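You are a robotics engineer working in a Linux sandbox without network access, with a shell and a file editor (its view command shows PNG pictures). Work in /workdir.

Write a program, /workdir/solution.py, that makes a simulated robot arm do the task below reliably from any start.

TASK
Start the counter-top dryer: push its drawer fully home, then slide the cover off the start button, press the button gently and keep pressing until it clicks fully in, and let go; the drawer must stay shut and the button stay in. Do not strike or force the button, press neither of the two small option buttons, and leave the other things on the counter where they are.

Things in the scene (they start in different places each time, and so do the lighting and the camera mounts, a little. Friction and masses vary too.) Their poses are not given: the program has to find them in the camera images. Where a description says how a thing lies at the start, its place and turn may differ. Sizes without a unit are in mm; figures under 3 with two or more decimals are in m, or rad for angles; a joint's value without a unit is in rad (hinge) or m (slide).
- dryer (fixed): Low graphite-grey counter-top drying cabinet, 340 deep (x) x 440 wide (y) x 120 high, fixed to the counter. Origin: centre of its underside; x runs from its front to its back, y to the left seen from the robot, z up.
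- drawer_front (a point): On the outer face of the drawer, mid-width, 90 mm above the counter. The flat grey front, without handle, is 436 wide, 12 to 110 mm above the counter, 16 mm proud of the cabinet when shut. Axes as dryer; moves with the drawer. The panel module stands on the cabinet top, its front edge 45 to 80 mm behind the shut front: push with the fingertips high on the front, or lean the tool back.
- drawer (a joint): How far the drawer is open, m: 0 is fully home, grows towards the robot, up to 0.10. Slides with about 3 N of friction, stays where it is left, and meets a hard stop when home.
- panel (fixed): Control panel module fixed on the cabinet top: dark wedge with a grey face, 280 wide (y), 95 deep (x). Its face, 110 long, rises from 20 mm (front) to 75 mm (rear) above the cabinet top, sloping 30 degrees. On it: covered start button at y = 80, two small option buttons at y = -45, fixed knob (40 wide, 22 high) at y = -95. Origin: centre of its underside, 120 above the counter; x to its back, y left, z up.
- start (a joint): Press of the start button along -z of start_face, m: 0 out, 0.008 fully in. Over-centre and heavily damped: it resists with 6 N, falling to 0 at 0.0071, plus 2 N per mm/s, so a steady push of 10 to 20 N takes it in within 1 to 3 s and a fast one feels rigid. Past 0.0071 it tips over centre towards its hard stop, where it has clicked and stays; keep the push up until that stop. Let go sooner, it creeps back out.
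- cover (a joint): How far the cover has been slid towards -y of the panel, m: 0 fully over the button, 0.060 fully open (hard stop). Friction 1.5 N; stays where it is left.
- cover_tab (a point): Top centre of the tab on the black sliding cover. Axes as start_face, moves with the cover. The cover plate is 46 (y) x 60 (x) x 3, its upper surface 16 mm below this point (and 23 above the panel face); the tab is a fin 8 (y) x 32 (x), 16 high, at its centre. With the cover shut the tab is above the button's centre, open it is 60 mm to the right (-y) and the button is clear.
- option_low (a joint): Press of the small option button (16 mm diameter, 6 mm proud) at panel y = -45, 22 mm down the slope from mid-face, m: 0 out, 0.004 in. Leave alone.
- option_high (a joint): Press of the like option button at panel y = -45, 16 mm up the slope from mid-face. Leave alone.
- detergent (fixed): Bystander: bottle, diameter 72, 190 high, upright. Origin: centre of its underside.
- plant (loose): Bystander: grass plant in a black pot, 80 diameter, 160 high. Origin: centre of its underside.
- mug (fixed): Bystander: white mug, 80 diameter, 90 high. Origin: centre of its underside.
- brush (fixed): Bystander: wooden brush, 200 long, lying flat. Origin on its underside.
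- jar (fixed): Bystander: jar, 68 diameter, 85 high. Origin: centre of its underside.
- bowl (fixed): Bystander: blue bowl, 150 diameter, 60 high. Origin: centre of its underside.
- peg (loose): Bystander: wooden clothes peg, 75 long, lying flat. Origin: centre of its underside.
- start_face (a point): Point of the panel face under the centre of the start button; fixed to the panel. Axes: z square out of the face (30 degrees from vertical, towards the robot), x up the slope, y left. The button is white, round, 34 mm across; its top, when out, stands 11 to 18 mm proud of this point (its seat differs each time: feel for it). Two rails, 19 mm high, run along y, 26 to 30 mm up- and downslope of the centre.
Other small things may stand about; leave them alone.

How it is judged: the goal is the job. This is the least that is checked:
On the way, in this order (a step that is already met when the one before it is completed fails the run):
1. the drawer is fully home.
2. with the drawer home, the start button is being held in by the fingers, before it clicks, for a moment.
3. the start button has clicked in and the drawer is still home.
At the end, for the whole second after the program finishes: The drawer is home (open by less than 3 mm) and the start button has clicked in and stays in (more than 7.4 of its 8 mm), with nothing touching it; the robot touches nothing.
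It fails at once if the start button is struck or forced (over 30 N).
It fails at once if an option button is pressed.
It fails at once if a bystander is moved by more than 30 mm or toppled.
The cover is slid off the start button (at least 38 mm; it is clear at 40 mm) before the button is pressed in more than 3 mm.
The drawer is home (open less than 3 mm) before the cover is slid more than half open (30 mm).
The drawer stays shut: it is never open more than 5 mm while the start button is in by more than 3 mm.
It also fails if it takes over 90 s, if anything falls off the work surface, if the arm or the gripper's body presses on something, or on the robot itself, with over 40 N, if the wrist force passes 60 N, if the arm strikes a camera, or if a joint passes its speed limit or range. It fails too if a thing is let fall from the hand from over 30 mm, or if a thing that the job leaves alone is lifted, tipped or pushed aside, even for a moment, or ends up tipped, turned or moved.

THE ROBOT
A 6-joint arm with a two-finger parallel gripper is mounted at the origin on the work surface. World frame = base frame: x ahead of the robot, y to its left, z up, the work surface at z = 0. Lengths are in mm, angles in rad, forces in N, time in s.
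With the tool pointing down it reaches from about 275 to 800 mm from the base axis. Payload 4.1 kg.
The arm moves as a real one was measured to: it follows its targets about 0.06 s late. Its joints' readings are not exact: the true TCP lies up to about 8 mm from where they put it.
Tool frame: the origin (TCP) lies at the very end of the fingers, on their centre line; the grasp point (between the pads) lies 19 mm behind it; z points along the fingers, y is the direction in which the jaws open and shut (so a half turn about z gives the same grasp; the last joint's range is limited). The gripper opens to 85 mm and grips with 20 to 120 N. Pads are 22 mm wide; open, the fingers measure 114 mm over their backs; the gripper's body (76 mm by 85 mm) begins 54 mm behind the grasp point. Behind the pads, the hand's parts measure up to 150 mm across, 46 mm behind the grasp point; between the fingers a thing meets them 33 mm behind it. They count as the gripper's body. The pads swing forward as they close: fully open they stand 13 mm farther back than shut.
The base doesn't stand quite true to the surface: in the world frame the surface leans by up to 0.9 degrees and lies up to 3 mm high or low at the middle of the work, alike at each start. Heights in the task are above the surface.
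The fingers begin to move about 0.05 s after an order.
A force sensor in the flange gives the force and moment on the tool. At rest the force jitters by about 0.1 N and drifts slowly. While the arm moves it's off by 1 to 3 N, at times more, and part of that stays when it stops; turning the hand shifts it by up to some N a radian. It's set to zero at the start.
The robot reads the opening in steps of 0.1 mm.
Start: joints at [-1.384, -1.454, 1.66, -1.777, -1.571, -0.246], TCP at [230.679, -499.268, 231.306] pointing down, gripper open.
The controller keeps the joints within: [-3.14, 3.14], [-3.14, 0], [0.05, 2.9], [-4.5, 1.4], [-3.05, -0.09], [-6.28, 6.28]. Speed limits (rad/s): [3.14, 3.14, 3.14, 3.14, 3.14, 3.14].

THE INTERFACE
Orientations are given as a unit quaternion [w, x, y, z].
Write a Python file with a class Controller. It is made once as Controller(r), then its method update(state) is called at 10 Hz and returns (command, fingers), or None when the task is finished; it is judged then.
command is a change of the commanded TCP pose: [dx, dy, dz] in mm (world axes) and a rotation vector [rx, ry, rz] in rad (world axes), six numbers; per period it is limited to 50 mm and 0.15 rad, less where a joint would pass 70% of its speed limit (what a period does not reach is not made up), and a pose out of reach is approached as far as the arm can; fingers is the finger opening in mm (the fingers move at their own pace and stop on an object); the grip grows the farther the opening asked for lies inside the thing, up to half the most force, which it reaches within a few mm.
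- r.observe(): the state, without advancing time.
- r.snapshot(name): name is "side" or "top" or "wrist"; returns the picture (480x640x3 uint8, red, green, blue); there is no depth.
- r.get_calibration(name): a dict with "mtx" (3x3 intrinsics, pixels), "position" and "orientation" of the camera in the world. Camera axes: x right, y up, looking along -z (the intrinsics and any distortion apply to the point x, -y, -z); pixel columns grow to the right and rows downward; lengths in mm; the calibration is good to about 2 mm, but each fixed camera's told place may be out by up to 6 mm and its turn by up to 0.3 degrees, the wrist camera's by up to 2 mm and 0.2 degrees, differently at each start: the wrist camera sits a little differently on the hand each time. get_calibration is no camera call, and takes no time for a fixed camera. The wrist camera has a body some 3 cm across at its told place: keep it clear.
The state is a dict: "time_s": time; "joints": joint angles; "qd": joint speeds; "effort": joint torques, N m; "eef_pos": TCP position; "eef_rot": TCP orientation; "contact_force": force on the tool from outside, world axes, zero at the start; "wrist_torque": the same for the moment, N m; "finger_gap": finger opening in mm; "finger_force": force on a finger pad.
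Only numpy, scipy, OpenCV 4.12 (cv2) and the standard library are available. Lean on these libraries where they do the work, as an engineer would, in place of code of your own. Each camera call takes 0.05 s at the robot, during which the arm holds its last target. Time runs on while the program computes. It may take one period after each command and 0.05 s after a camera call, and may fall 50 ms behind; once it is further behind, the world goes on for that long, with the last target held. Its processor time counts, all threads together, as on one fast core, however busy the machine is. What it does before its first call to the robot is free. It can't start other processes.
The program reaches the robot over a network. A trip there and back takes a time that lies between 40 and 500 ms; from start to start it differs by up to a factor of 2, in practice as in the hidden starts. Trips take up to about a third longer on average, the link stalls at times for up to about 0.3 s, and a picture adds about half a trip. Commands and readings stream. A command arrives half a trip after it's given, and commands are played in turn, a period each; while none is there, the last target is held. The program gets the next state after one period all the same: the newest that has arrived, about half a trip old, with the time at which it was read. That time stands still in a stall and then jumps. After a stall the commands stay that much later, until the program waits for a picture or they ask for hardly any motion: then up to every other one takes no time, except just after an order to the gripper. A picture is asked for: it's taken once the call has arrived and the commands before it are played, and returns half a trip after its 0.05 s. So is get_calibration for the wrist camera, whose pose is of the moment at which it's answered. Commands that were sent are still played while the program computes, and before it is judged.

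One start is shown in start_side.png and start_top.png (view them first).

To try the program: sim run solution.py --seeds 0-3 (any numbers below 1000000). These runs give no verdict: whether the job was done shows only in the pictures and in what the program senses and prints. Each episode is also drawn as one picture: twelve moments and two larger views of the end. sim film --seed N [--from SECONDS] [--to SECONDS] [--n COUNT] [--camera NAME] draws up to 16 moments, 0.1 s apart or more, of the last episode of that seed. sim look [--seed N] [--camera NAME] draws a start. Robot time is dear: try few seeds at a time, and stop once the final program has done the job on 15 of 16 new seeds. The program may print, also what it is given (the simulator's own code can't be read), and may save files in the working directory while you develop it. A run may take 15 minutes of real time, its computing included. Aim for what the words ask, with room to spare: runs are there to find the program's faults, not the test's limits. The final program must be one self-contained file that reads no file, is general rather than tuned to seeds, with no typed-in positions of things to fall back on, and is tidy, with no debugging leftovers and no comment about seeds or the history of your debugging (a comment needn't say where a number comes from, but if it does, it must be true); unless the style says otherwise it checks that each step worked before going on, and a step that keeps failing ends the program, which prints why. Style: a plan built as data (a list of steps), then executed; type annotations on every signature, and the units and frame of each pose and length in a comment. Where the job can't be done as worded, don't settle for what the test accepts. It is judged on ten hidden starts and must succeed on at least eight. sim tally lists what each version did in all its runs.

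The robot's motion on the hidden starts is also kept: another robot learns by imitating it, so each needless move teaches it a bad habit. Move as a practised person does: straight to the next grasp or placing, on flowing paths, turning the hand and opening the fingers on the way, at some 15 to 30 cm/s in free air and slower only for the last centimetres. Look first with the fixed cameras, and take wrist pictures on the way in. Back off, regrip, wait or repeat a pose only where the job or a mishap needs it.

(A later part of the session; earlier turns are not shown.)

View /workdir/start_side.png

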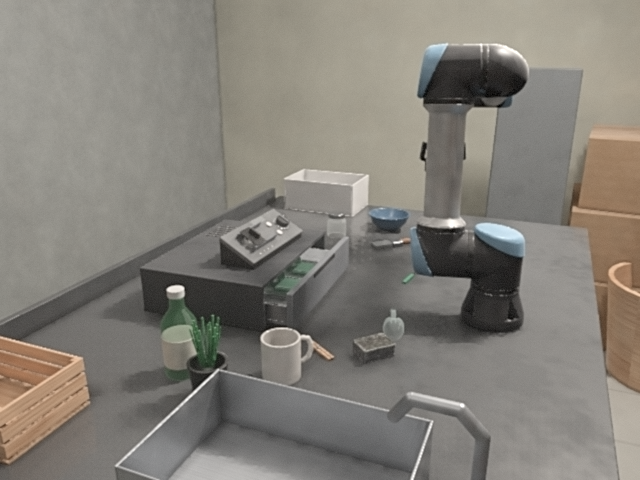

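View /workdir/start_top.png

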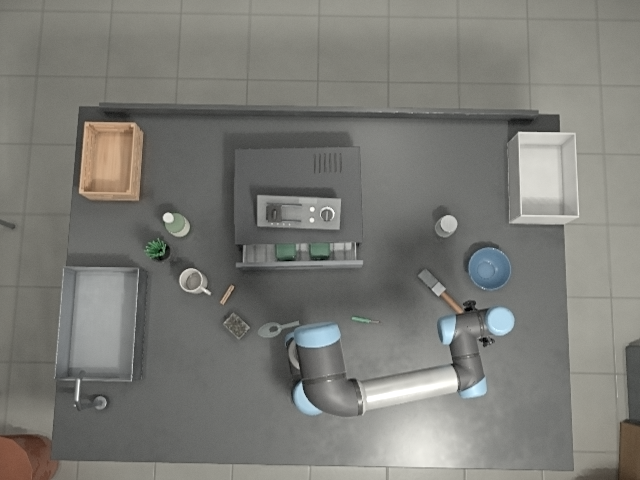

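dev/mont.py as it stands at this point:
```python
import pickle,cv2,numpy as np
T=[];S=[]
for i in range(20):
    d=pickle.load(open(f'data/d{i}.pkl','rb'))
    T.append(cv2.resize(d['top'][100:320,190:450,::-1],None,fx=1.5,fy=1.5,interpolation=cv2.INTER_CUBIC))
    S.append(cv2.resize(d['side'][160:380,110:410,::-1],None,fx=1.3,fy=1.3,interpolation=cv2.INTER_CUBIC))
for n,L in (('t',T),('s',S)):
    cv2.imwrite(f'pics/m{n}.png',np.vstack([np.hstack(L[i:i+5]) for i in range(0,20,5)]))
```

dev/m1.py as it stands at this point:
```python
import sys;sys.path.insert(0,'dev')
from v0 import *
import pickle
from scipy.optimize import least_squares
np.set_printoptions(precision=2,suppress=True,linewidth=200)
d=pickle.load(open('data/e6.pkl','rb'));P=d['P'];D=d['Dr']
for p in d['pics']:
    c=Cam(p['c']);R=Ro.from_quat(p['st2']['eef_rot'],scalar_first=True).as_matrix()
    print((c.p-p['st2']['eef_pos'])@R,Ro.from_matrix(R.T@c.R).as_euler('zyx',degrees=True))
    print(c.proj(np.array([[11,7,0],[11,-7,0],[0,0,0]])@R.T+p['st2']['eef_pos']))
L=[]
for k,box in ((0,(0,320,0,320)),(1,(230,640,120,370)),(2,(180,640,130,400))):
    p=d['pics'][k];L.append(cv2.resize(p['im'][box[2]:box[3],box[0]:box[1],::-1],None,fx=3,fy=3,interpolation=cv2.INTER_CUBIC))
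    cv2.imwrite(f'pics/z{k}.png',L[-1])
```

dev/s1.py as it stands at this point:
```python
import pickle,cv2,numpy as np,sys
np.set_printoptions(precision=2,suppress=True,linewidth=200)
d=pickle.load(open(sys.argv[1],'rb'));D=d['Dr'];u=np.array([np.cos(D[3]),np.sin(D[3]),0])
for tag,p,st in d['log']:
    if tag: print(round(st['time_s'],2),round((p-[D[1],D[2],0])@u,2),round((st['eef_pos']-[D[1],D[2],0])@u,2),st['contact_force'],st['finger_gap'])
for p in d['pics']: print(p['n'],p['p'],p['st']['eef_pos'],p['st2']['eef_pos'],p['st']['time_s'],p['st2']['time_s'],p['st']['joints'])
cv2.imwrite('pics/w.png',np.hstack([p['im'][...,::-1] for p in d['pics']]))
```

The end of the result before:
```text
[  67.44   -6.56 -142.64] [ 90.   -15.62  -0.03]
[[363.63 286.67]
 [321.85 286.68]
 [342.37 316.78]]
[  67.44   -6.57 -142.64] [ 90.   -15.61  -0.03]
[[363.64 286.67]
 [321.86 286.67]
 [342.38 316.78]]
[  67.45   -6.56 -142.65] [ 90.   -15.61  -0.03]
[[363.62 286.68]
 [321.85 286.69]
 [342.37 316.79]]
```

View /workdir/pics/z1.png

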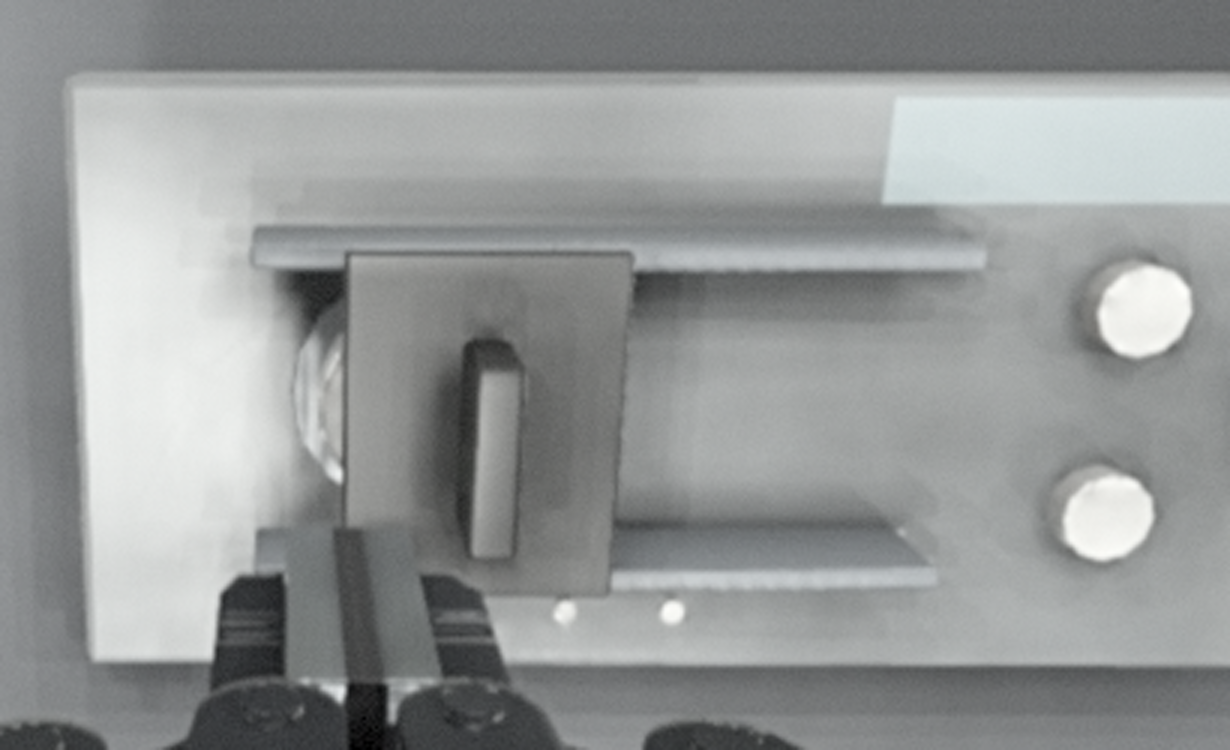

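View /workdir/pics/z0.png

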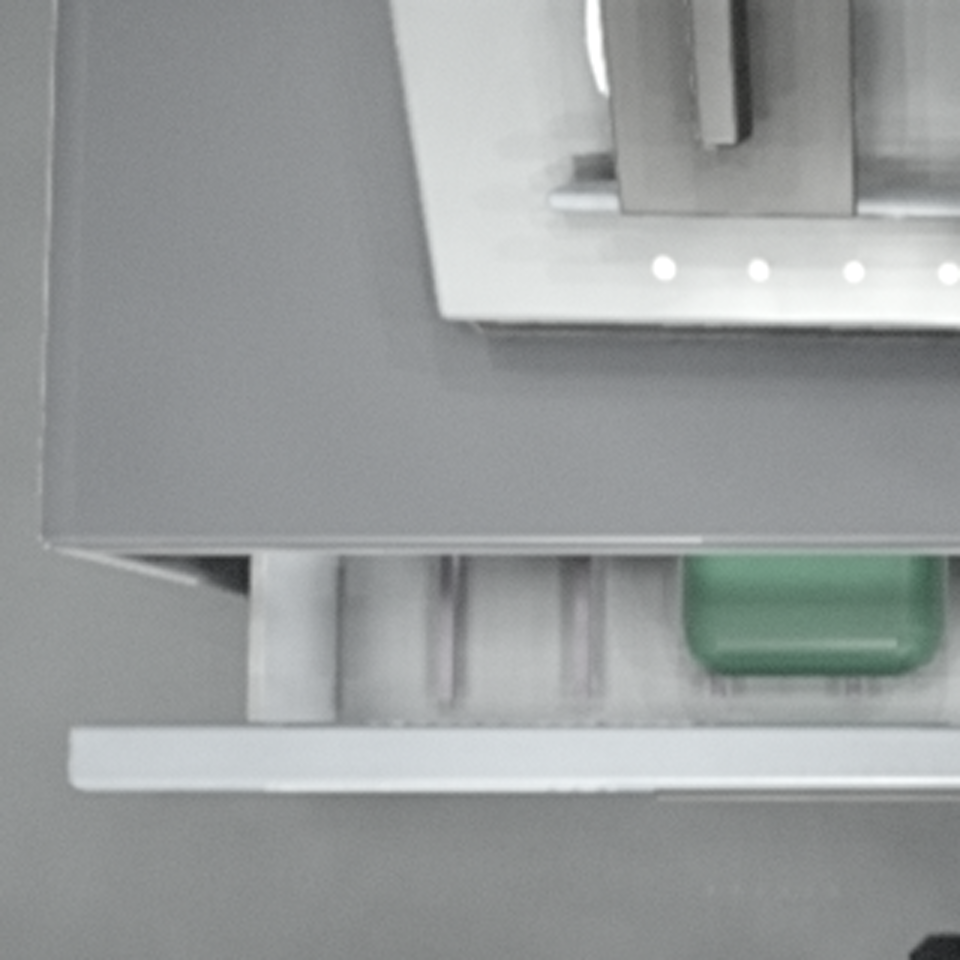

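```bash
cd /workdir; cat > solution.py <<'E'
"""Start the counter-top dryer: shut its drawer, slide the cover aside, press the start button.

The top camera finds the dryer and its panel by matching outlines to the picture's edges, and
wrist pictures on the way in refine them. All three moves are made with the shut fingertips.

Units: mm, rad, N, s. Frames:
  world    robot base: x ahead, y left, z up.
  dryer    centre of the cabinet's underside: x to its back, y left, z up.
  panel    on the counter, under the panel's centre: x to its back, y left, z up.
  face     the panel's face under the start button's centre: x up the slope, y left, z out.
  tool     TCP: z along the fingers, x towards the wrist camera.
A "place" is [x, y, z, yaw] of the dryer or panel frame in the world.
"""
from __future__ import annotations

from dataclasses import dataclass
from itertools import product
from typing import Any, Callable, Iterable, Iterator

import cv2
import numpy as np
from scipy.optimize import least_squares
from scipy.spatial.transform import Rotation, Slerp

Array = np.ndarray
State = dict[str, Any]

# The dryer (mm, dryer frame).
SHUT_FRONT_X = -186.0
PUSH_HEIGHT = 90.0
# The panel (mm, face frame).
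SLOPE = np.radians(30.0)
BUTTON_RADIUS = 17.0
BUTTON_TOP = (11.0, 18.0)  # range of its height when out
BUTTON_TRAVEL = 8.0
TAB_HALF_WIDTH = 4.0
COVER_GOAL = 54.0  # slide aimed for: well clear of the button, short of the hard stop
COVER_CLEAR = 45.0  # least slide accepted
# The shut fingertips (mm, half sizes along tool x and y).
TIP_HALF_X = 11.0
TIP_HALF_Y = 7.0
# Where the shut hand hides the scene in a wrist picture (pixels: column, row).
HAND_OUTLINE = np.array([(312, 278), (380, 278), (402, 305), (412, 338), (490, 348), (640, 425),
                         (640, 480), (0, 480), (0, 460), (215, 348), (282, 338), (290, 305)])

PERIOD = 0.1  # s
FREE_SPEED = 270.0  # mm/s
ACCELERATION = 700.0  # mm/s^2
DRAWER_LEAN = np.radians(18.0)  # keeps the hand and its camera clear of the panel
COLLISION_FORCE = 30.0  # N


class StepFailed(Exception):
    """A step did not work; the message says why."""


# ---------------------------------------------------------------------------------- geometry

@dataclass(frozen=True)
class Pose:
    """Position (mm) and orientation of a frame in its parent frame."""

    pos: Array
    rot: Rotation

    def __matmul__(self, inner: Pose) -> Pose:
        return Pose(self.pos + self.rot.apply(inner.pos), self.rot * inner.rot)

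    def inverse(self) -> Pose:
        return Pose(-self.rot.inv().apply(self.pos), self.rot.inv())

    def point(self, x: float, y: float, z: float) -> Array:
        """A point of this frame (mm), in the parent frame."""
        return self.pos + self.rot.apply([x, y, z])

    def carry(self, edges: Array) -> Array:
        """Edges of this frame, in the parent frame."""
        turn = self.rot.as_matrix().T
        return np.hstack([edges[:, :3] @ turn + self.pos, edges[:, 3:6] @ turn, edges[:, 6:]])


Motion = Iterator[Pose]  # TCP targets in the world, one per period

# The face frame in the panel frame.
FACE = Pose(np.array([0.0, 80.0, 167.5]), Rotation.from_euler("y", -SLOPE))


def read_pose(position: Array, quaternion: Array) -> Pose:
    """Pose from a position (mm) and a [w, x, y, z] quaternion."""
    return Pose(np.array(position, float), Rotation.from_quat(quaternion, scalar_first=True))


def frame(place: Array) -> Pose:
    """World pose of a place [x, y, z (mm), yaw (rad)]."""
    return Pose(np.array(place[:3]), Rotation.from_rotvec([0.0, 0.0, place[3]]))


def hand_turn(yaw: float, lean: float) -> Rotation:
    """World orientation of a tool that points down and, by `lean`, towards heading `yaw` (rad)."""
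    return Rotation.from_euler("ZYX", [yaw, -lean, np.pi])


# ---------------------------------------------------------------------------------- outlines
# Edges are rows of [point (mm), unit tangent, sign]. Outlines run anticlockwise seen from
# above; the sign tells whether the inside is the brighter side.

BRIGHT, DARK, EITHER = 1.0, -1.0, 0.0


def rectangle(xs: tuple[float, float], ys: tuple[float, float], z: float, sign: float,
              spacing: float) -> Array:
    """Edges of a level rectangle; all lengths in mm."""
    corners = np.array([(xs[0], ys[0], z), (xs[1], ys[0], z), (xs[1], ys[1], z), (xs[0], ys[1], z)])
    rows = []
    for start, side in zip(corners, np.roll(corners, -1, axis=0) - corners):
        length = np.linalg.norm(side)
        count = max(1, round(length / spacing))
        rows += [[*(start + side * (i + 0.5) / count), *(side / length), sign] for i in range(count)]
    return np.array(rows)


def circle(x: float, y: float, z: float, radius: float, sign: float, count: int) -> Array:
    """Edges of a level circle; all lengths in mm."""
    return np.array([[x + radius * np.cos(a), y + radius * np.sin(a), z, -np.sin(a), np.cos(a), 0, sign]
                     for a in np.linspace(0, 2 * np.pi, count, endpoint=False)])


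def shifted(edges: Array, x: float = 0.0, y: float = 0.0, z: float = 0.0) -> Array:
    """Edges moved along their own frame's axes (mm)."""
    return edges + np.array([x, y, z, 0, 0, 0, 0])


# Dryer frame: the cabinet's top, and the top of the shut drawer's front.
CABINET_EDGES = rectangle((-170, 170), (-220, 220), 120, EITHER, 10)
FRONT_EDGES = rectangle((SHUT_FRONT_X, -170), (-218, 218), 110, BRIGHT, 8)
# Panel frame: the face and the two option buttons.
PANEL_EDGES = FACE.carry(np.vstack([rectangle((-55, 55), (-220, 60), 0, BRIGHT, 7),
                                    circle(-22, -125, 6, 8, BRIGHT, 16),
                                    circle(16, -125, 6, 8, BRIGHT, 16)]))
# Face frame: the shut cover's plate and tab, and the start button's top as if level with the face.
COVER_EDGES = np.vstack([rectangle((-30, 30), (-23, 23), 23, EITHER, 3),
                         rectangle((-16, 16), (-TAB_HALF_WIDTH, TAB_HALF_WIDTH), 39, EITHER, 3)])
BUTTON_EDGES = circle(0, 0, 0, BUTTON_RADIUS, BRIGHT, 60)


# ---------------------------------------------------------------------------------- vision

def span(low: float, high: float, step: float) -> Array:
    """Values from low to high, both included."""
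    return np.arange(low, high + step / 2, step)


def grid(xs: Iterable[float], ys: Iterable[float], zs: Iterable[float]) -> Array:
    """All combinations, as rows of [x, y, z]."""
    return np.array(list(product(xs, ys, zs)), float)


class Picture:
    """A picture's edges and its camera; matches outlines given in the world frame."""

    def __init__(self, image: Array, intrinsics: Array, camera: Pose,
                 hidden: Array | None = None) -> None:
        """`camera`: world pose, looking along -z; `hidden`: polygon to ignore (pixels)."""
        self.origin = camera.pos
        self.to_pixels = camera.rot.as_matrix() @ np.diag([1, -1, -1]) @ np.asarray(intrinsics).T
        grey = np.log(cv2.cvtColor(image, cv2.COLOR_RGB2GRAY).astype(np.float32) + 10)
        self.usable = np.zeros(grey.shape, np.uint8)
        self.usable[3:-3, 3:-3] = 1
        if hidden is not None:
            cv2.fillPoly(self.usable, [hidden], 0)
        self.gradient = self._gradient(grey, 0.8)
        # Broad edges, all of nearly the same strength, for searching on a grid.
        broad = self._gradient(grey, 1.2)
        self.direction = broad / (cv2.magnitude(broad[..., 0], broad[..., 1])[..., None] + 0.015)

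    def _gradient(self, grey: Array, blur: float) -> Array:
        smooth = cv2.GaussianBlur(grey, (0, 0), blur)
        return cv2.merge([cv2.Sobel(smooth, -1, dx, 1 - dx, scale=1 / 8) * self.usable for dx in (1, 0)])

    def project(self, points: Array) -> Array:
        """Pixels of world points (mm)."""
        rays = (points - self.origin) @ self.to_pixels
        return rays[..., :2] / rays[..., 2:]

    def _normals(self, edges: Array) -> Array:
        """Unit vectors in the picture, across each edge towards the outline's inside."""
        along = self.project(edges[:, :3] + edges[:, 3:6]) - self.project(edges[:, :3])
        return along[:, ::-1] * [1, -1] / np.linalg.norm(along, axis=1, keepdims=True)

    def _contrast(self, field: Array, edges: Array, columns: Array, rows: Array) -> Array:
        """Gradient across each edge (last axis) at the given pixels, positive where it suits."""
        found = cv2.remap(field, columns.astype(np.float32), rows.astype(np.float32), cv2.INTER_LINEAR)
        normals, sign = self._normals(edges).astype(np.float32), edges[:, 6].astype(np.float32)
        across = found[..., 0] * normals[:, 0] + found[..., 1] * normals[:, 1]
        return np.where(sign == EITHER, np.abs(across), across * sign)

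    def scores(self, edges: Array, shifts: Array) -> Array:
        """How well the edges match (at most 1) when moved by each world shift (mm)."""
        rays = ((edges[:, :3] - self.origin) @ self.to_pixels).astype(np.float32)
        moves = (shifts @ self.to_pixels).astype(np.float32)
        u, v, depth = (moves[:, i, None] + rays[:, i] for i in range(3))
        return self._contrast(self.direction, edges, u / depth, v / depth).mean(axis=1)

    def search(self, edges: Array, place: Array, shifts: Array, turns: Iterable[float]) -> Array:
        """Best place for an outline, among world shifts (mm) and turns (rad) of `place`."""
        best_score, best = -np.inf, place
        for turn in turns:
            scores = self.scores(frame(place + [0, 0, 0, turn]).carry(edges), shifts)
            if scores.max() > best_score:
                best_score, best = scores.max(), place + [*shifts[scores.argmax()], turn]
        return best

    def slide(self, edges: Array, axis: Array, amounts: Array) -> tuple[float, float]:
        """Best amount (mm) by which to move edges along a world axis, and the share seen there."""
        amount = amounts[self.scores(edges, np.outer(amounts, axis)).argmax()]
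        return float(amount), self.support(shifted(edges, *(amount * axis)))

    def _nearest_edges(self, edges: Array, reach: float) -> tuple[Array, Array]:
        """Offset (pixels) to the best edge within `reach` of each point, and whether it is clear."""
        offsets = span(-reach, reach, 0.25)
        pixels = self.project(edges[:, :3]) + offsets[:, None, None] * self._normals(edges)
        contrast = self._contrast(self.gradient, edges, pixels[..., 0], pixels[..., 1])
        peak = (contrast * (1 - 0.3 * (offsets[:, None] / reach) ** 2)).argmax(axis=0)
        return offsets[peak], (contrast.max(axis=0) > 0.012) & (np.abs(offsets[peak]) < reach)

    def support(self, edges: Array) -> float:
        """Share of the outline's part in view that lies on an edge of the picture."""
        pixels = self.project(edges[:, :3]).astype(np.float32)
        in_view = cv2.remap(self.usable, pixels[None], None, cv2.INTER_NEAREST)[0] > 0
        offsets, clear = self._nearest_edges(edges, 3.0)
        return float((clear & in_view & (np.abs(offsets) <= 1.5)).sum() / max(in_view.sum(), 20))

    def fit(self, model: Callable[[Array], Array], start: Array, spread: Array) -> Array:
        """Parameters that lay the model's edges on the picture's; `spread`: how far `start` may err."""
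        params = start
        for reach in (6.0, 4.0, 2.5):
            edges = model(params)
            offsets, clear = self._nearest_edges(edges, reach)
            normals = self._normals(edges)[clear]
            targets = self.project(edges[clear, :3]) + offsets[clear, None] * normals

            def misfit(trial: Array) -> Array:
                errors = ((self.project(model(trial)[clear, :3]) - targets) * normals).sum(axis=1)
                return np.concatenate([errors, (trial - start) / spread])

            params = least_squares(misfit, params, loss="cauchy", f_scale=reach / 3, x_scale=spread,
                                   ftol=1e-3, max_nfev=10).x
        return params

    def fit_place(self, edges: Array, place: Array, height_spread: float) -> Array:
        """Refined place of an outline whose height is known to `height_spread` (mm)."""
        return self.fit(lambda p: frame(p).carry(edges), place, np.array([10, 10, height_spread, 0.05]))


def require_seen(name: str, support: float, least: float) -> None:
    if support < least:
        raise StepFailed(f"{name} is not clearly seen ({support:.0%} of its outline)")


@dataclass
class Scene:
    """What is known about the dryer."""

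    dryer: Array  # place
    panel: Array  # place
    opening: float  # of the drawer, mm
    button_top: float = BUTTON_TOP[1]  # when out, mm along face z

    @property
    def face(self) -> Pose:
        """World pose of the face frame."""
        return frame(self.panel) @ FACE


def measure_opening(picture: Picture, dryer: Array) -> float:
    """How far the drawer is open (mm)."""
    pose = frame(dryer)
    opening, support = picture.slide(pose.carry(FRONT_EDGES), pose.rot.apply([-1, 0, 0]), span(0, 105, 1))
    require_seen("the drawer's front", support, 0.3)
    return opening


def find_scene(top: Picture) -> Scene:
    """Search the counter ahead of the robot for the panel, then for the cabinet under it."""
    panel = top.search(PANEL_EDGES[::2], np.zeros(4), grid(span(420, 800, 6), span(-330, 330, 6), [0]),
                       np.radians(span(-44, 44, 4)))
    panel = top.fit_place(PANEL_EDGES, panel, 0.01)
    require_seen("the panel", top.support(frame(panel).carry(PANEL_EDGES)), 0.6)
    under_panel = frame(panel).rot.apply(grid(span(48, 104, 4), span(-80, 80, 4), [0]))
    dryer = top.search(CABINET_EDGES, panel, under_panel, np.radians(span(-15, 15, 1.5)))
    dryer = top.fit_place(CABINET_EDGES, dryer, 0.01)
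    require_seen("the cabinet", top.support(frame(dryer).carry(CABINET_EDGES)), 0.3)
    return Scene(dryer, panel, measure_opening(top, dryer))


def refine_scene(wrist: Picture, scene: Scene) -> Scene:
    """Refine the places of cabinet and panel, and the opening, from above the drawer."""

    def model(params: Array) -> Array:
        """params: the dryer's place, then the panel's x, y (mm) and yaw (rad) in the world."""
        return np.vstack([frame(params[:4]).carry(CABINET_EDGES),
                          frame(params[[4, 5, 2, 6]]).carry(PANEL_EDGES)])

    params = np.concatenate([scene.dryer, scene.panel[[0, 1, 3]]])
    shifts = grid(span(-26, 26, 2), span(-26, 26, 2), span(-15, 15, 5))
    x, y, z = shifts[wrist.scores(model(params)[::2], shifts).argmax()]
    params = wrist.fit(model, params + [x, y, z, 0, x, y, 0], np.array([10, 3, 10, 0.03, 10, 10, 0.03]))
    dryer, panel = params[:4], params[[4, 5, 2, 6]]
    require_seen("the panel", wrist.support(frame(panel).carry(PANEL_EDGES)), 0.4)
    require_seen("the cabinet", wrist.support(frame(dryer).carry(CABINET_EDGES)), 0.3)
    return Scene(dryer, panel, measure_opening(wrist, dryer))


def refine_panel(wrist: Picture, panel: Array) -> Array:
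    """Refine the panel's place from close above it."""
    near = span(-9, 9, 1.5)
    panel = wrist.search(PANEL_EDGES, panel, grid(near, near, span(-9, 9, 3)), [0.0])
    panel = wrist.fit_place(PANEL_EDGES, panel, 10.0)
    require_seen("the panel", wrist.support(frame(panel).carry(PANEL_EDGES)), 0.5)
    return panel


def measure_cover(wrist: Picture, face: Pose) -> float:
    """How far the cover is slid open (mm)."""
    slid, support = wrist.slide(face.carry(COVER_EDGES), face.rot.apply([0, -1, 0]), span(-2, 62, 0.5))
    require_seen("the cover", support, 0.3)
    return slid


def measure_button(wrist: Picture, face: Pose) -> float:
    """Height of the start button's top (mm along face z)."""
    height, support = wrist.slide(face.carry(BUTTON_EDGES), face.rot.apply([0, 0, 1]), span(0, 21, 0.25))
    require_seen("the start button", support, 0.3)
    return height


# ---------------------------------------------------------------------------------- motion

@dataclass(frozen=True)
class Waypoint:
    pos: Array  # TCP, mm, world
    rot: Rotation  # tool, world
    speed: float  # on the way to it, mm/s
    blend: float = 0.0  # its corner is rounded from this far away, mm


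def trajectory(start: Pose, waypoints: list[Waypoint]) -> list[Pose]:
    """World TCP targets, one per period, along a path with rounded corners, from rest to rest."""
    corners = np.array([start.pos] + [w.pos for w in waypoints])
    lengths = np.maximum(np.linalg.norm(np.diff(corners, axis=0), axis=1), 1e-3)
    marks = np.concatenate([[0.0], np.cumsum(lengths)])
    headings = np.diff(corners, axis=0) / lengths[:, None]
    along = np.linspace(0, marks[-1], int(marks[-1]) + 10)
    points = np.column_stack([np.interp(along, marks, c) for c in corners.T])
    for i, waypoint in enumerate(waypoints[:-1]):
        blend = min(max(waypoint.blend, 1e-3), lengths[i], lengths[i + 1])
        inside = np.maximum(blend - np.abs(along - marks[i + 1]), 0)
        points += np.outer(inside ** 2 / (4 * blend), headings[i + 1] - headings[i])

    chords = np.diff(points, axis=0)
    steps = np.maximum(np.linalg.norm(chords, axis=1), 1e-6)
    bend = np.linalg.norm(np.diff(chords / steps[:, None], axis=0), axis=1) / steps[1:]
    allowed = np.array([w.speed for w in waypoints])[np.searchsorted(marks, along[1:-1]) - 1]
    speed = np.pad(np.minimum(allowed, np.sqrt(ACCELERATION / (bend + 1e-9))), 1)
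    for i in range(len(steps)):
        speed[i + 1] = min(speed[i + 1], np.sqrt(speed[i] ** 2 + 2 * ACCELERATION * steps[i]))
    for i in reversed(range(len(steps))):
        speed[i] = min(speed[i], np.sqrt(speed[i + 1] ** 2 + 2 * ACCELERATION * steps[i]))
    times = np.concatenate([[0.0], np.cumsum(2 * steps / (speed[1:] + speed[:-1]))])

    progress = np.interp(np.linspace(0, times[-1], int(times[-1] / PERIOD) + 2), times, along)
    progress = np.append((progress[1:] + progress[:-1]) / 2, marks[-1])  # softens start and stop
    turn = Slerp(marks, Rotation.concatenate([start.rot] + [w.rot for w in waypoints]))
    return [Pose(np.array([np.interp(s, along, c) for c in points.T]), turn(s)) for s in progress]


@dataclass(frozen=True)
class Spring:
    """How the arm gives way in one direction when the fingertips meet something rigid (N/mm)."""

    whole: float  # from the commanded position to the fingertips
    hand: float  # the part that the joint readings do not show


SIDEWAYS = Spring(whole=21.0, hand=45.0)
ENDWAYS = Spring(whole=60.0, hand=1000.0)


class Arm:
    """The robot as the steps use it: latest state, commanded pose, pictures and moves."""

    def __init__(self, robot: Any) -> None:
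        self.robot = robot
        self.state: State = robot.observe()
        self.target = self.pose  # commanded TCP pose, world
        calibration = robot.get_calibration("wrist")
        self.intrinsics = calibration["mtx"]
        # The wrist camera in the tool frame.
        self.mount = self.pose.inverse() @ read_pose(calibration["position"], calibration["orientation"])
        self.rest_force = np.array(self.state["contact_force"])  # N, world, touching nothing

    @property
    def pose(self) -> Pose:
        """Measured TCP pose, world."""
        return read_pose(self.state["eef_pos"], self.state["eef_rot"])

    @property
    def force(self) -> Array:
        """Force on the tool (N, world), counted from the last wrist picture."""
        return self.state["contact_force"] - self.rest_force

    def top_picture(self) -> Picture:
        calibration = self.robot.get_calibration("top")
        camera = read_pose(calibration["position"], calibration["orientation"])
        return Picture(self.robot.snapshot("top"), calibration["mtx"], camera)

    def wrist_picture(self) -> Picture:
        """Take a picture; the hand is then at rest in free air, so the force is zeroed too."""
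        image = self.robot.snapshot("wrist")
        self.state = self.robot.observe()
        self.rest_force = np.array(self.state["contact_force"])
        return Picture(image, self.intrinsics, self.pose @ self.mount, HAND_OUTLINE)

    def move(self, *waypoints: Waypoint) -> Motion:
        """Follow a path, giving up if the force grows as in a collision."""
        limit = COLLISION_FORCE + np.linalg.norm(self.force)
        for pose in trajectory(self.target, list(waypoints)):
            if np.linalg.norm(self.force) > limit:
                raise StepFailed("the hand ran into something")
            yield pose


class Probe:
    """A slow, straight push towards a hard stop. Depths are in mm from where it starts.

    The arm is stiff and its readings come late, so the target never leads the depth known to
    be free by more than the arm can give at `most_force`, however long the delay is.
    """

    def __init__(self, arm: Arm, direction: Array, spring: Spring, speed: float, most_force: float) -> None:
        """`direction`: unit vector, world; `speed`: mm/s; `most_force`: N."""
        self.arm, self.direction, self.spring = arm, direction, spring
        self.step, self.lead = speed * PERIOD, most_force / spring.whole
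        self.start = arm.target
        self.commanded = 0.0

    @property
    def force(self) -> float:
        """Force against the push (N)."""
        return float(-self.arm.force @ self.direction)

    @property
    def depth(self) -> float:
        """Depth the fingertips have reached."""
        return float((self.arm.pose.pos - self.start.pos) @ self.direction - self.force / self.spring.hand)

    def advance(self, free: float) -> Pose:
        """Next target, given that no hard stop comes before the depth `free`."""
        room = max(free, self.depth) + self.lead - self.commanded
        self.commanded += float(np.clip(room, 0.0, self.step))
        return Pose(self.start.pos + self.commanded * self.direction, self.start.rot)


# ---------------------------------------------------------------------------------- the job

class Job:
    """The actions and checks from which the plan is made."""

    STOP_MARGIN = 6.0  # the drawer's stop is felt for this far either side of where it is seen, mm
    PROBE_TIME = 12.0  # longest slow push, s

    def __init__(self, arm: Arm) -> None:
        self.arm = arm
        self.scene: Scene
        self.stop_error: float | None = None  # drawer's stop as felt, minus as seen, mm
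        self.press_travel: float | None = None  # from touching the button to its stop, mm

    def _at_drawer(self, gap: float, height: float, speed: float, blend: float = 0.0) -> Waypoint:
        """Fingertips `gap` before the shut front, `height` above the counter (mm, dryer frame)."""
        x = SHUT_FRONT_X - gap - TIP_HALF_X * np.cos(DRAWER_LEAN)
        return Waypoint(frame(self.scene.dryer).point(x, 0, height),
                        hand_turn(self.scene.dryer[3], DRAWER_LEAN), speed, blend)

    def _at_panel(self, y: float, z: float, speed: float, blend: float = 0.0) -> Waypoint:
        """Tool square to the face, TCP at (0, y, z) (mm, face frame)."""
        return Waypoint(self.scene.face.point(0, y, z), hand_turn(self.scene.panel[3], SLOPE), speed, blend)

    def _in_face(self) -> Array:
        """Commanded TCP position (mm, face frame)."""
        return (self.scene.face.inverse() @ self.arm.target).pos

    def find_dryer(self) -> None:
        self.scene = find_scene(self.arm.top_picture())

    def reach_drawer(self) -> Motion:
        yield from self.arm.move(self._at_drawer(self.scene.opening + 20, 270, FREE_SPEED))

    def see_drawer(self) -> None:
        self.scene = refine_scene(self.arm.wrist_picture(), self.scene)

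    def push_drawer(self) -> Motion:
        """Drop in front of the drawer, push it nearly shut, then feel for its stop."""
        opening = max(self.scene.opening, self.STOP_MARGIN + 1)
        yield from self.arm.move(self._at_drawer(opening + 24, PUSH_HEIGHT, FREE_SPEED, blend=24),
                                 self._at_drawer(opening, PUSH_HEIGHT, 120.0),
                                 self._at_drawer(self.STOP_MARGIN, PUSH_HEIGHT, 70.0))
        inward = frame(self.scene.dryer).rot.apply([1, 0, 0])
        probe = Probe(self.arm, inward, SIDEWAYS, speed=5.0, most_force=26.0)
        self.stop_error = None
        for _ in range(round(self.PROBE_TIME / PERIOD)):
            if probe.force > 14.0 and probe.depth > -2.0:
                self.stop_error = probe.depth - self.STOP_MARGIN
                return
            if probe.depth > 2.5 * self.STOP_MARGIN:
                return
            yield probe.advance(free=0.0)

    def check_drawer(self) -> None:
        if self.stop_error is None:
            raise StepFailed("the drawer's stop was not felt where home should be")

    def reach_panel(self) -> Motion:
        """Back off the drawer and swing up over the cover."""
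        yield from self.arm.move(self._at_drawer(22, PUSH_HEIGHT + 15, FREE_SPEED, blend=20),
                                 self._at_drawer(22, 210, FREE_SPEED, blend=70),
                                 self._at_panel(19, 85, FREE_SPEED))

    def see_panel(self) -> None:
        self.scene.panel = refine_panel(self.arm.wrist_picture(), self.scene.panel)

    def slide_cover(self) -> Motion:
        """Come down left of the tab, sweep it to the right, and return over the button."""
        touch = TAB_HALF_WIDTH + TIP_HALF_Y
        yield from self.arm.move(self._at_panel(touch + 9, 30, 150.0, blend=8),
                                 self._at_panel(touch - COVER_GOAL, 30, 70.0))
        yield from self.arm.move(self._at_panel(0, 34, 150.0))

    def check_cover(self) -> None:
        picture = self.arm.wrist_picture()
        self.scene.panel = refine_panel(picture, self.scene.panel)
        slid = measure_cover(picture, self.scene.face)
        if slid < COVER_CLEAR:
            raise StepFailed(f"the cover is only {slid:.0f} mm open")
        self.scene.button_top = float(np.clip(measure_button(picture, self.scene.face), *BUTTON_TOP))

    def press_button(self) -> Motion:
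        """Feel for the button, press it steadily until it rests on its stop, and let go."""
        yield from self.arm.move(self._at_panel(0, self.scene.button_top + 5, 60.0))
        probe = Probe(self.arm, self.scene.face.rot.apply([0, 0, -1]), ENDWAYS, speed=4.0, most_force=18.0)
        untouched, touching = 0.0, False  # last depth at which the button was not yet felt
        trail: list[tuple[float, float]] = []  # time, depth
        self.press_travel = None
        for _ in range(round(self.PROBE_TIME / PERIOD)):
            now, depth = self.arm.state["time_s"], probe.depth
            touching = touching or probe.force > 4.0
            if not touching:
                untouched = depth
            earlier = [d for t, d in trail if t < now - 0.15]
            trail.append((now, depth))
            if probe.force > 12.0 and earlier and depth - earlier[-1] < 0.1:
                self.press_travel = depth - untouched
                break
            if depth > 12.0 + BUTTON_TRAVEL:
                break
            yield probe.advance(free=untouched + BUTTON_TRAVEL - 0.7)
        yield from self.arm.move(self._at_panel(0, 60, 150.0))

    def check_button(self) -> None:
        if self.press_travel is None:
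            raise StepFailed("the button's stop was not felt")
        picture = self.arm.wrist_picture()
        self.scene.panel = refine_panel(picture, self.scene.panel)
        print(self.scene.button_top - measure_button(picture, self.scene.face), self.press_travel, self.stop_error)


@dataclass(frozen=True)
class Step:
    """A move (if any), then a look or check that raises StepFailed when the step did not work."""

    name: str
    move: Callable[[Job], Motion] | None
    check: Callable[[Job], None]
    tries: int = 1


PLAN = [
    Step("find the dryer", None, Job.find_dryer),
    Step("reach over the drawer", Job.reach_drawer, Job.see_drawer),
    Step("push the drawer home", Job.push_drawer, Job.check_drawer),
    Step("reach over the cover", Job.reach_panel, Job.see_panel),
    Step("slide the cover open", Job.slide_cover, Job.check_cover),
    Step("press the start button", Job.press_button, Job.check_button),
]


def execute(plan: list[Step], job: Job) -> Motion:
    """Run the steps in turn; one that fails on all its tries ends the run."""
    for step in plan:
        for attempt in range(1, step.tries + 1):
            try:
                if step.move is not None:
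                    yield from step.move(job)
                step.check(job)
                break
            except StepFailed as failure:
                print(f"Could not {step.name} (try {attempt} of {step.tries}): {failure}.")
        else:
            print("Stopped: the dryer is not started.")
            return
    print("The dryer is started.")


class Controller:
    def __init__(self, r: Any) -> None:
        self.arm = Arm(r)
        self.motion = execute(PLAN, Job(self.arm))

    def update(self, state: State) -> tuple[Array, float] | None:
        """Change of the TCP target (mm and rotation vector, world) and the finger opening (mm)."""
        self.arm.state = state
        target = next(self.motion, None)
        if target is None:
            return None
        last, self.arm.target = self.arm.target, target
        return np.concatenate([target.pos - last.pos, (target.rot * last.rot.inv()).as_rotvec()]), 0.0
E
cat > dev/tail.py <<'E'

import pickle as _pk, time as _t
class _R:
    def __init__(s,r,D): s.r=r;s.D=D
    def observe(s): return s.r.observe()
    def get_calibration(s,n):
        c=s.r.get_calibration(n);s.D[n+'_c']=c;return c
    def snapshot(s,n):
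        im=s.r.snapshot(n);s.D['pics'].append(dict(n=n,im=im,st=s.r.observe()));return im
_C=Controller
class Controller(_C):
    def __init__(s,r):
        s.D={'pics':[],'log':[]};s.D['st0']=r.observe();super().__init__(_R(r,s.D))
    def update(s,st):
        try:
            f=s.motion.gi_frame.f_locals; o=super().update(st)
        except Exception:
            import traceback;print(traceback.format_exc());o=None
        if o is not None:
            f=s.motion.gi_frame.f_locals;g=s.motion.gi_yieldfrom;pr=g.gi_frame.f_locals.get('probe') if g is not None and g.gi_frame else None
            if pr is not None and g.gi_yieldfrom is not None: pr=None
            s.D['log'].append(dict(step=f['step'].name,p=s.arm.target.pos.copy(),st=s.arm.state,f=s.arm.force,pr=None if pr is None else (pr.commanded,pr.depth,pr.force,pr.direction,pr.start.pos)))
            s.job=f['job']
        else:
            if hasattr(s,'job'):
                j=s.job;s.D['job']={k:v for k,v in vars(j).items() if k not in('arm','scene')};s.D['scene']=dict(vars(j.scene))
                print(s.D['job'],{k:np.round(v,2).tolist() for k,v in s.D['scene'].items()})
            n='/workdir/data/r_%d.pkl'%(_t.time_ns()//1000%10**11);_pk.dump(s.D,open(n,'wb'));print(n)
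        return o
E
cat > dev/run.sh <<'E'
cd /workdir; cat solution.py dev/tail.py > dev/logged.py; sim run dev/logged.py --seeds $1 | tee dev/last.txt
python3 - <<'P'
import re,os
t=open('/workdir/dev/last.txt').read()
for b in re.split(r'(?m)^(?=seed \d+: )',t):
    m=re.match(r'seed (\d+):',b);f=re.search(r'/workdir/data/r_\d+.pkl',b)
    if m and f: os.rename(f[0],f'/workdir/data/run{m[1]}.pkl')
P
E
cat > dev/off.py <<'E'
import sys;sys.path.insert(0,'.')
from solution import *
import pickle,time
cv2.setNumThreads(1)
np.set_printoptions(precision=2,suppress=True,linewidth=200)
def pic(im,c,h=None): return Picture(im,c['mtx'],read_pose(c['position'],c['orientation']),h)
def draw(im,p,*E,s=2):
    im=cv2.resize(im[...,::-1],None,fx=s,fy=s,interpolation=cv2.INTER_CUBIC)
    for e in E:
        for u in p.project(e[:,:3]): cv2.circle(im,tuple(np.round((u+.5)*s-.5).astype(int).tolist()),1,(0,0,255),-1)
    return im
if __name__=='__main__':
  for i in range(20):
    d=pickle.load(open(f'data/d{i}.pkl','rb'));t=time.time();p=pic(d['top'],d['top_c']);s=find_scene(p)
    print(i,s.dryer,s.panel,s.opening,np.array([p.support(frame(s.panel).carry(PANEL_EDGES)),p.support(frame(s.dryer).carry(CABINET_EDGES)),p.support(frame(s.dryer).carry(shifted(FRONT_EDGES,-s.opening))),time.time()-t]))
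  d=pickle.load(open('data/e6.pkl','rb'));s=find_scene(pic(d['top'],d['top_c']));print(s)
  q=d['pics'][0];t=time.time();p=pic(q['im'],q['c'],HAND_OUTLINE);s=refine_scene(p,s);print(s,time.time()-t)
  L=[draw(q['im'],p,frame(s.panel).carry(PANEL_EDGES),frame(s.dryer).carry(CABINET_EDGES),frame(s.dryer).carry(shifted(FRONT_EDGES,-s.opening)))]
  for q in d['pics'][1:]:
    t=time.time();p=pic(q['im'],q['c'],HAND_OUTLINE);s.panel=refine_panel(p,s.panel);c=measure_cover(p,s.face);print(s.panel,c,time.time()-t)
    L.append(draw(q['im'],p,frame(s.panel).carry(PANEL_EDGES),s.face.carry(shifted(COVER_EDGES,0,-c))))
  cv2.imwrite('pics/w.png',np.vstack([np.hstack(L[:2])[:800],np.hstack([L[2],L[2]*0])[:800]]))
  D=d['Dr'];print('felt stop, dryer x',(np.array([D[1],D[2],0])-193.6*np.array([np.cos(D[3]),np.sin(D[3]),0])-s.dryer[:3])@frame(s.dryer).rot.apply([1,0,0]))
E
python3 dev/off.py
```

View /workdir/pics/w.png

```text
0 [676.27  56.42  -0.    -0.19] [612.54 102.52   0.    -0.12] 60.0 [1.   0.94 0.85 0.45]
1 [715.4   27.36  -0.    -0.04] [639.92  22.98  -0.    -0.07] 45.0 [1.   0.96 0.74 0.44]
2 [ 704.78 -109.47   -0.     -0.37] [643.42 -65.53   0.    -0.5 ] 50.0 [1.   0.87 0.9  0.38]
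3 [663.86  44.54   0.     0.1 ] [586.89  31.44   0.     0.  ] 53.0 [1.   0.91 1.   0.35]
4 [709.39 -34.2   -0.    -0.09] [636.62 -36.5   -0.    -0.18] 53.0 [1.   0.92 0.71 0.34]
5 [622.85 155.59  -0.    -0.03] [544.76 148.49   0.    -0.17] 40.0 [1.   0.96 1.   0.34]
6 [684.83 -22.81   0.    -0.01] [607.09 -44.77  -0.    -0.02] 42.0 [0.97 0.92 0.75 0.37]
7 [639.43  74.81   0.    -0.07] [564.35 109.46   0.     0.02] 32.0 [1.   0.9  1.   0.44]
8 [710.38  17.39   0.     0.02] [640.35   8.69   0.    -0.02] 52.0 [1.   0.94 0.85 0.46]
9 [ 707.56 -109.15   -0.      0.03] [635.42 -77.66   0.     0.15] 60.0 [1.   0.93 1.   0.46]
10 [730.03 -25.94   0.    -0.16] [652.99 -43.88  -0.    -0.05] 37.0 [1.   0.92 0.88 0.35]
11 [621.37 122.51  -0.    -0.01] [544.82 158.54   0.    -0.12] 36.0 [1.   0.97 0.85 0.34]
12 [656.49 193.28   0.     0.18] [583.91 160.96  -0.     0.07] 53.0 [1.   0.93 0.4  0.42]
13 [732.16  40.16   0.     0.01] [652.81  74.99   0.    -0.14] 40.0 [1.   0.9  0.79 0.39]
14 [ 675.21 -121.82    0.      0.07] [ 603.13 -121.07    0.      0.14] 34.0 [0.99 0.96 0.97 0.44]
15 [621.53 124.46  -0.    -0.08] [545.23 102.23   0.    -0.13] 38.0 [0.99 0.91 0.96 0.37]
16 [691.11  13.58  -0.    -0.14] [615.99 -12.26  -0.    -0.02] 52.0 [1.   0.74 0.79 0.36]
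17 [683.22 121.8   -0.     0.08] [607.8  102.63  -0.     0.1 ] 46.0 [1.   0.88 1.   0.34]
18 [687.35 -16.46  -0.    -0.12] [619.49  -6.5   -0.    -0.1 ] 35.0 [1.   0.86 0.78 0.34]
19 [714.99  76.34  -0.    -0.15] [642.29 108.23  -0.    -0.15] 51.0 [1.   0.89 0.62 0.35]
Scene(dryer=array([684.83, -22.81,   0.  ,  -0.01]), panel=array([607.09, -44.77,  -0.  ,  -0.02]), opening=42.0, button_top=18.0)
Scene(dryer=array([681.24, -24.22,  -4.61,  -0.02]), panel=array([604.01, -42.03,  -4.61,  -0.04]), opening=39.0, button_top=18.0) 0.056038618087768555
[605.99 -41.94  -3.36  -0.04] 9.5 0.024711132049560547
[604.18 -43.8   -4.39  -0.04] 9.5 0.01746964454650879
felt stop, dryer x -191.89704836608456
```

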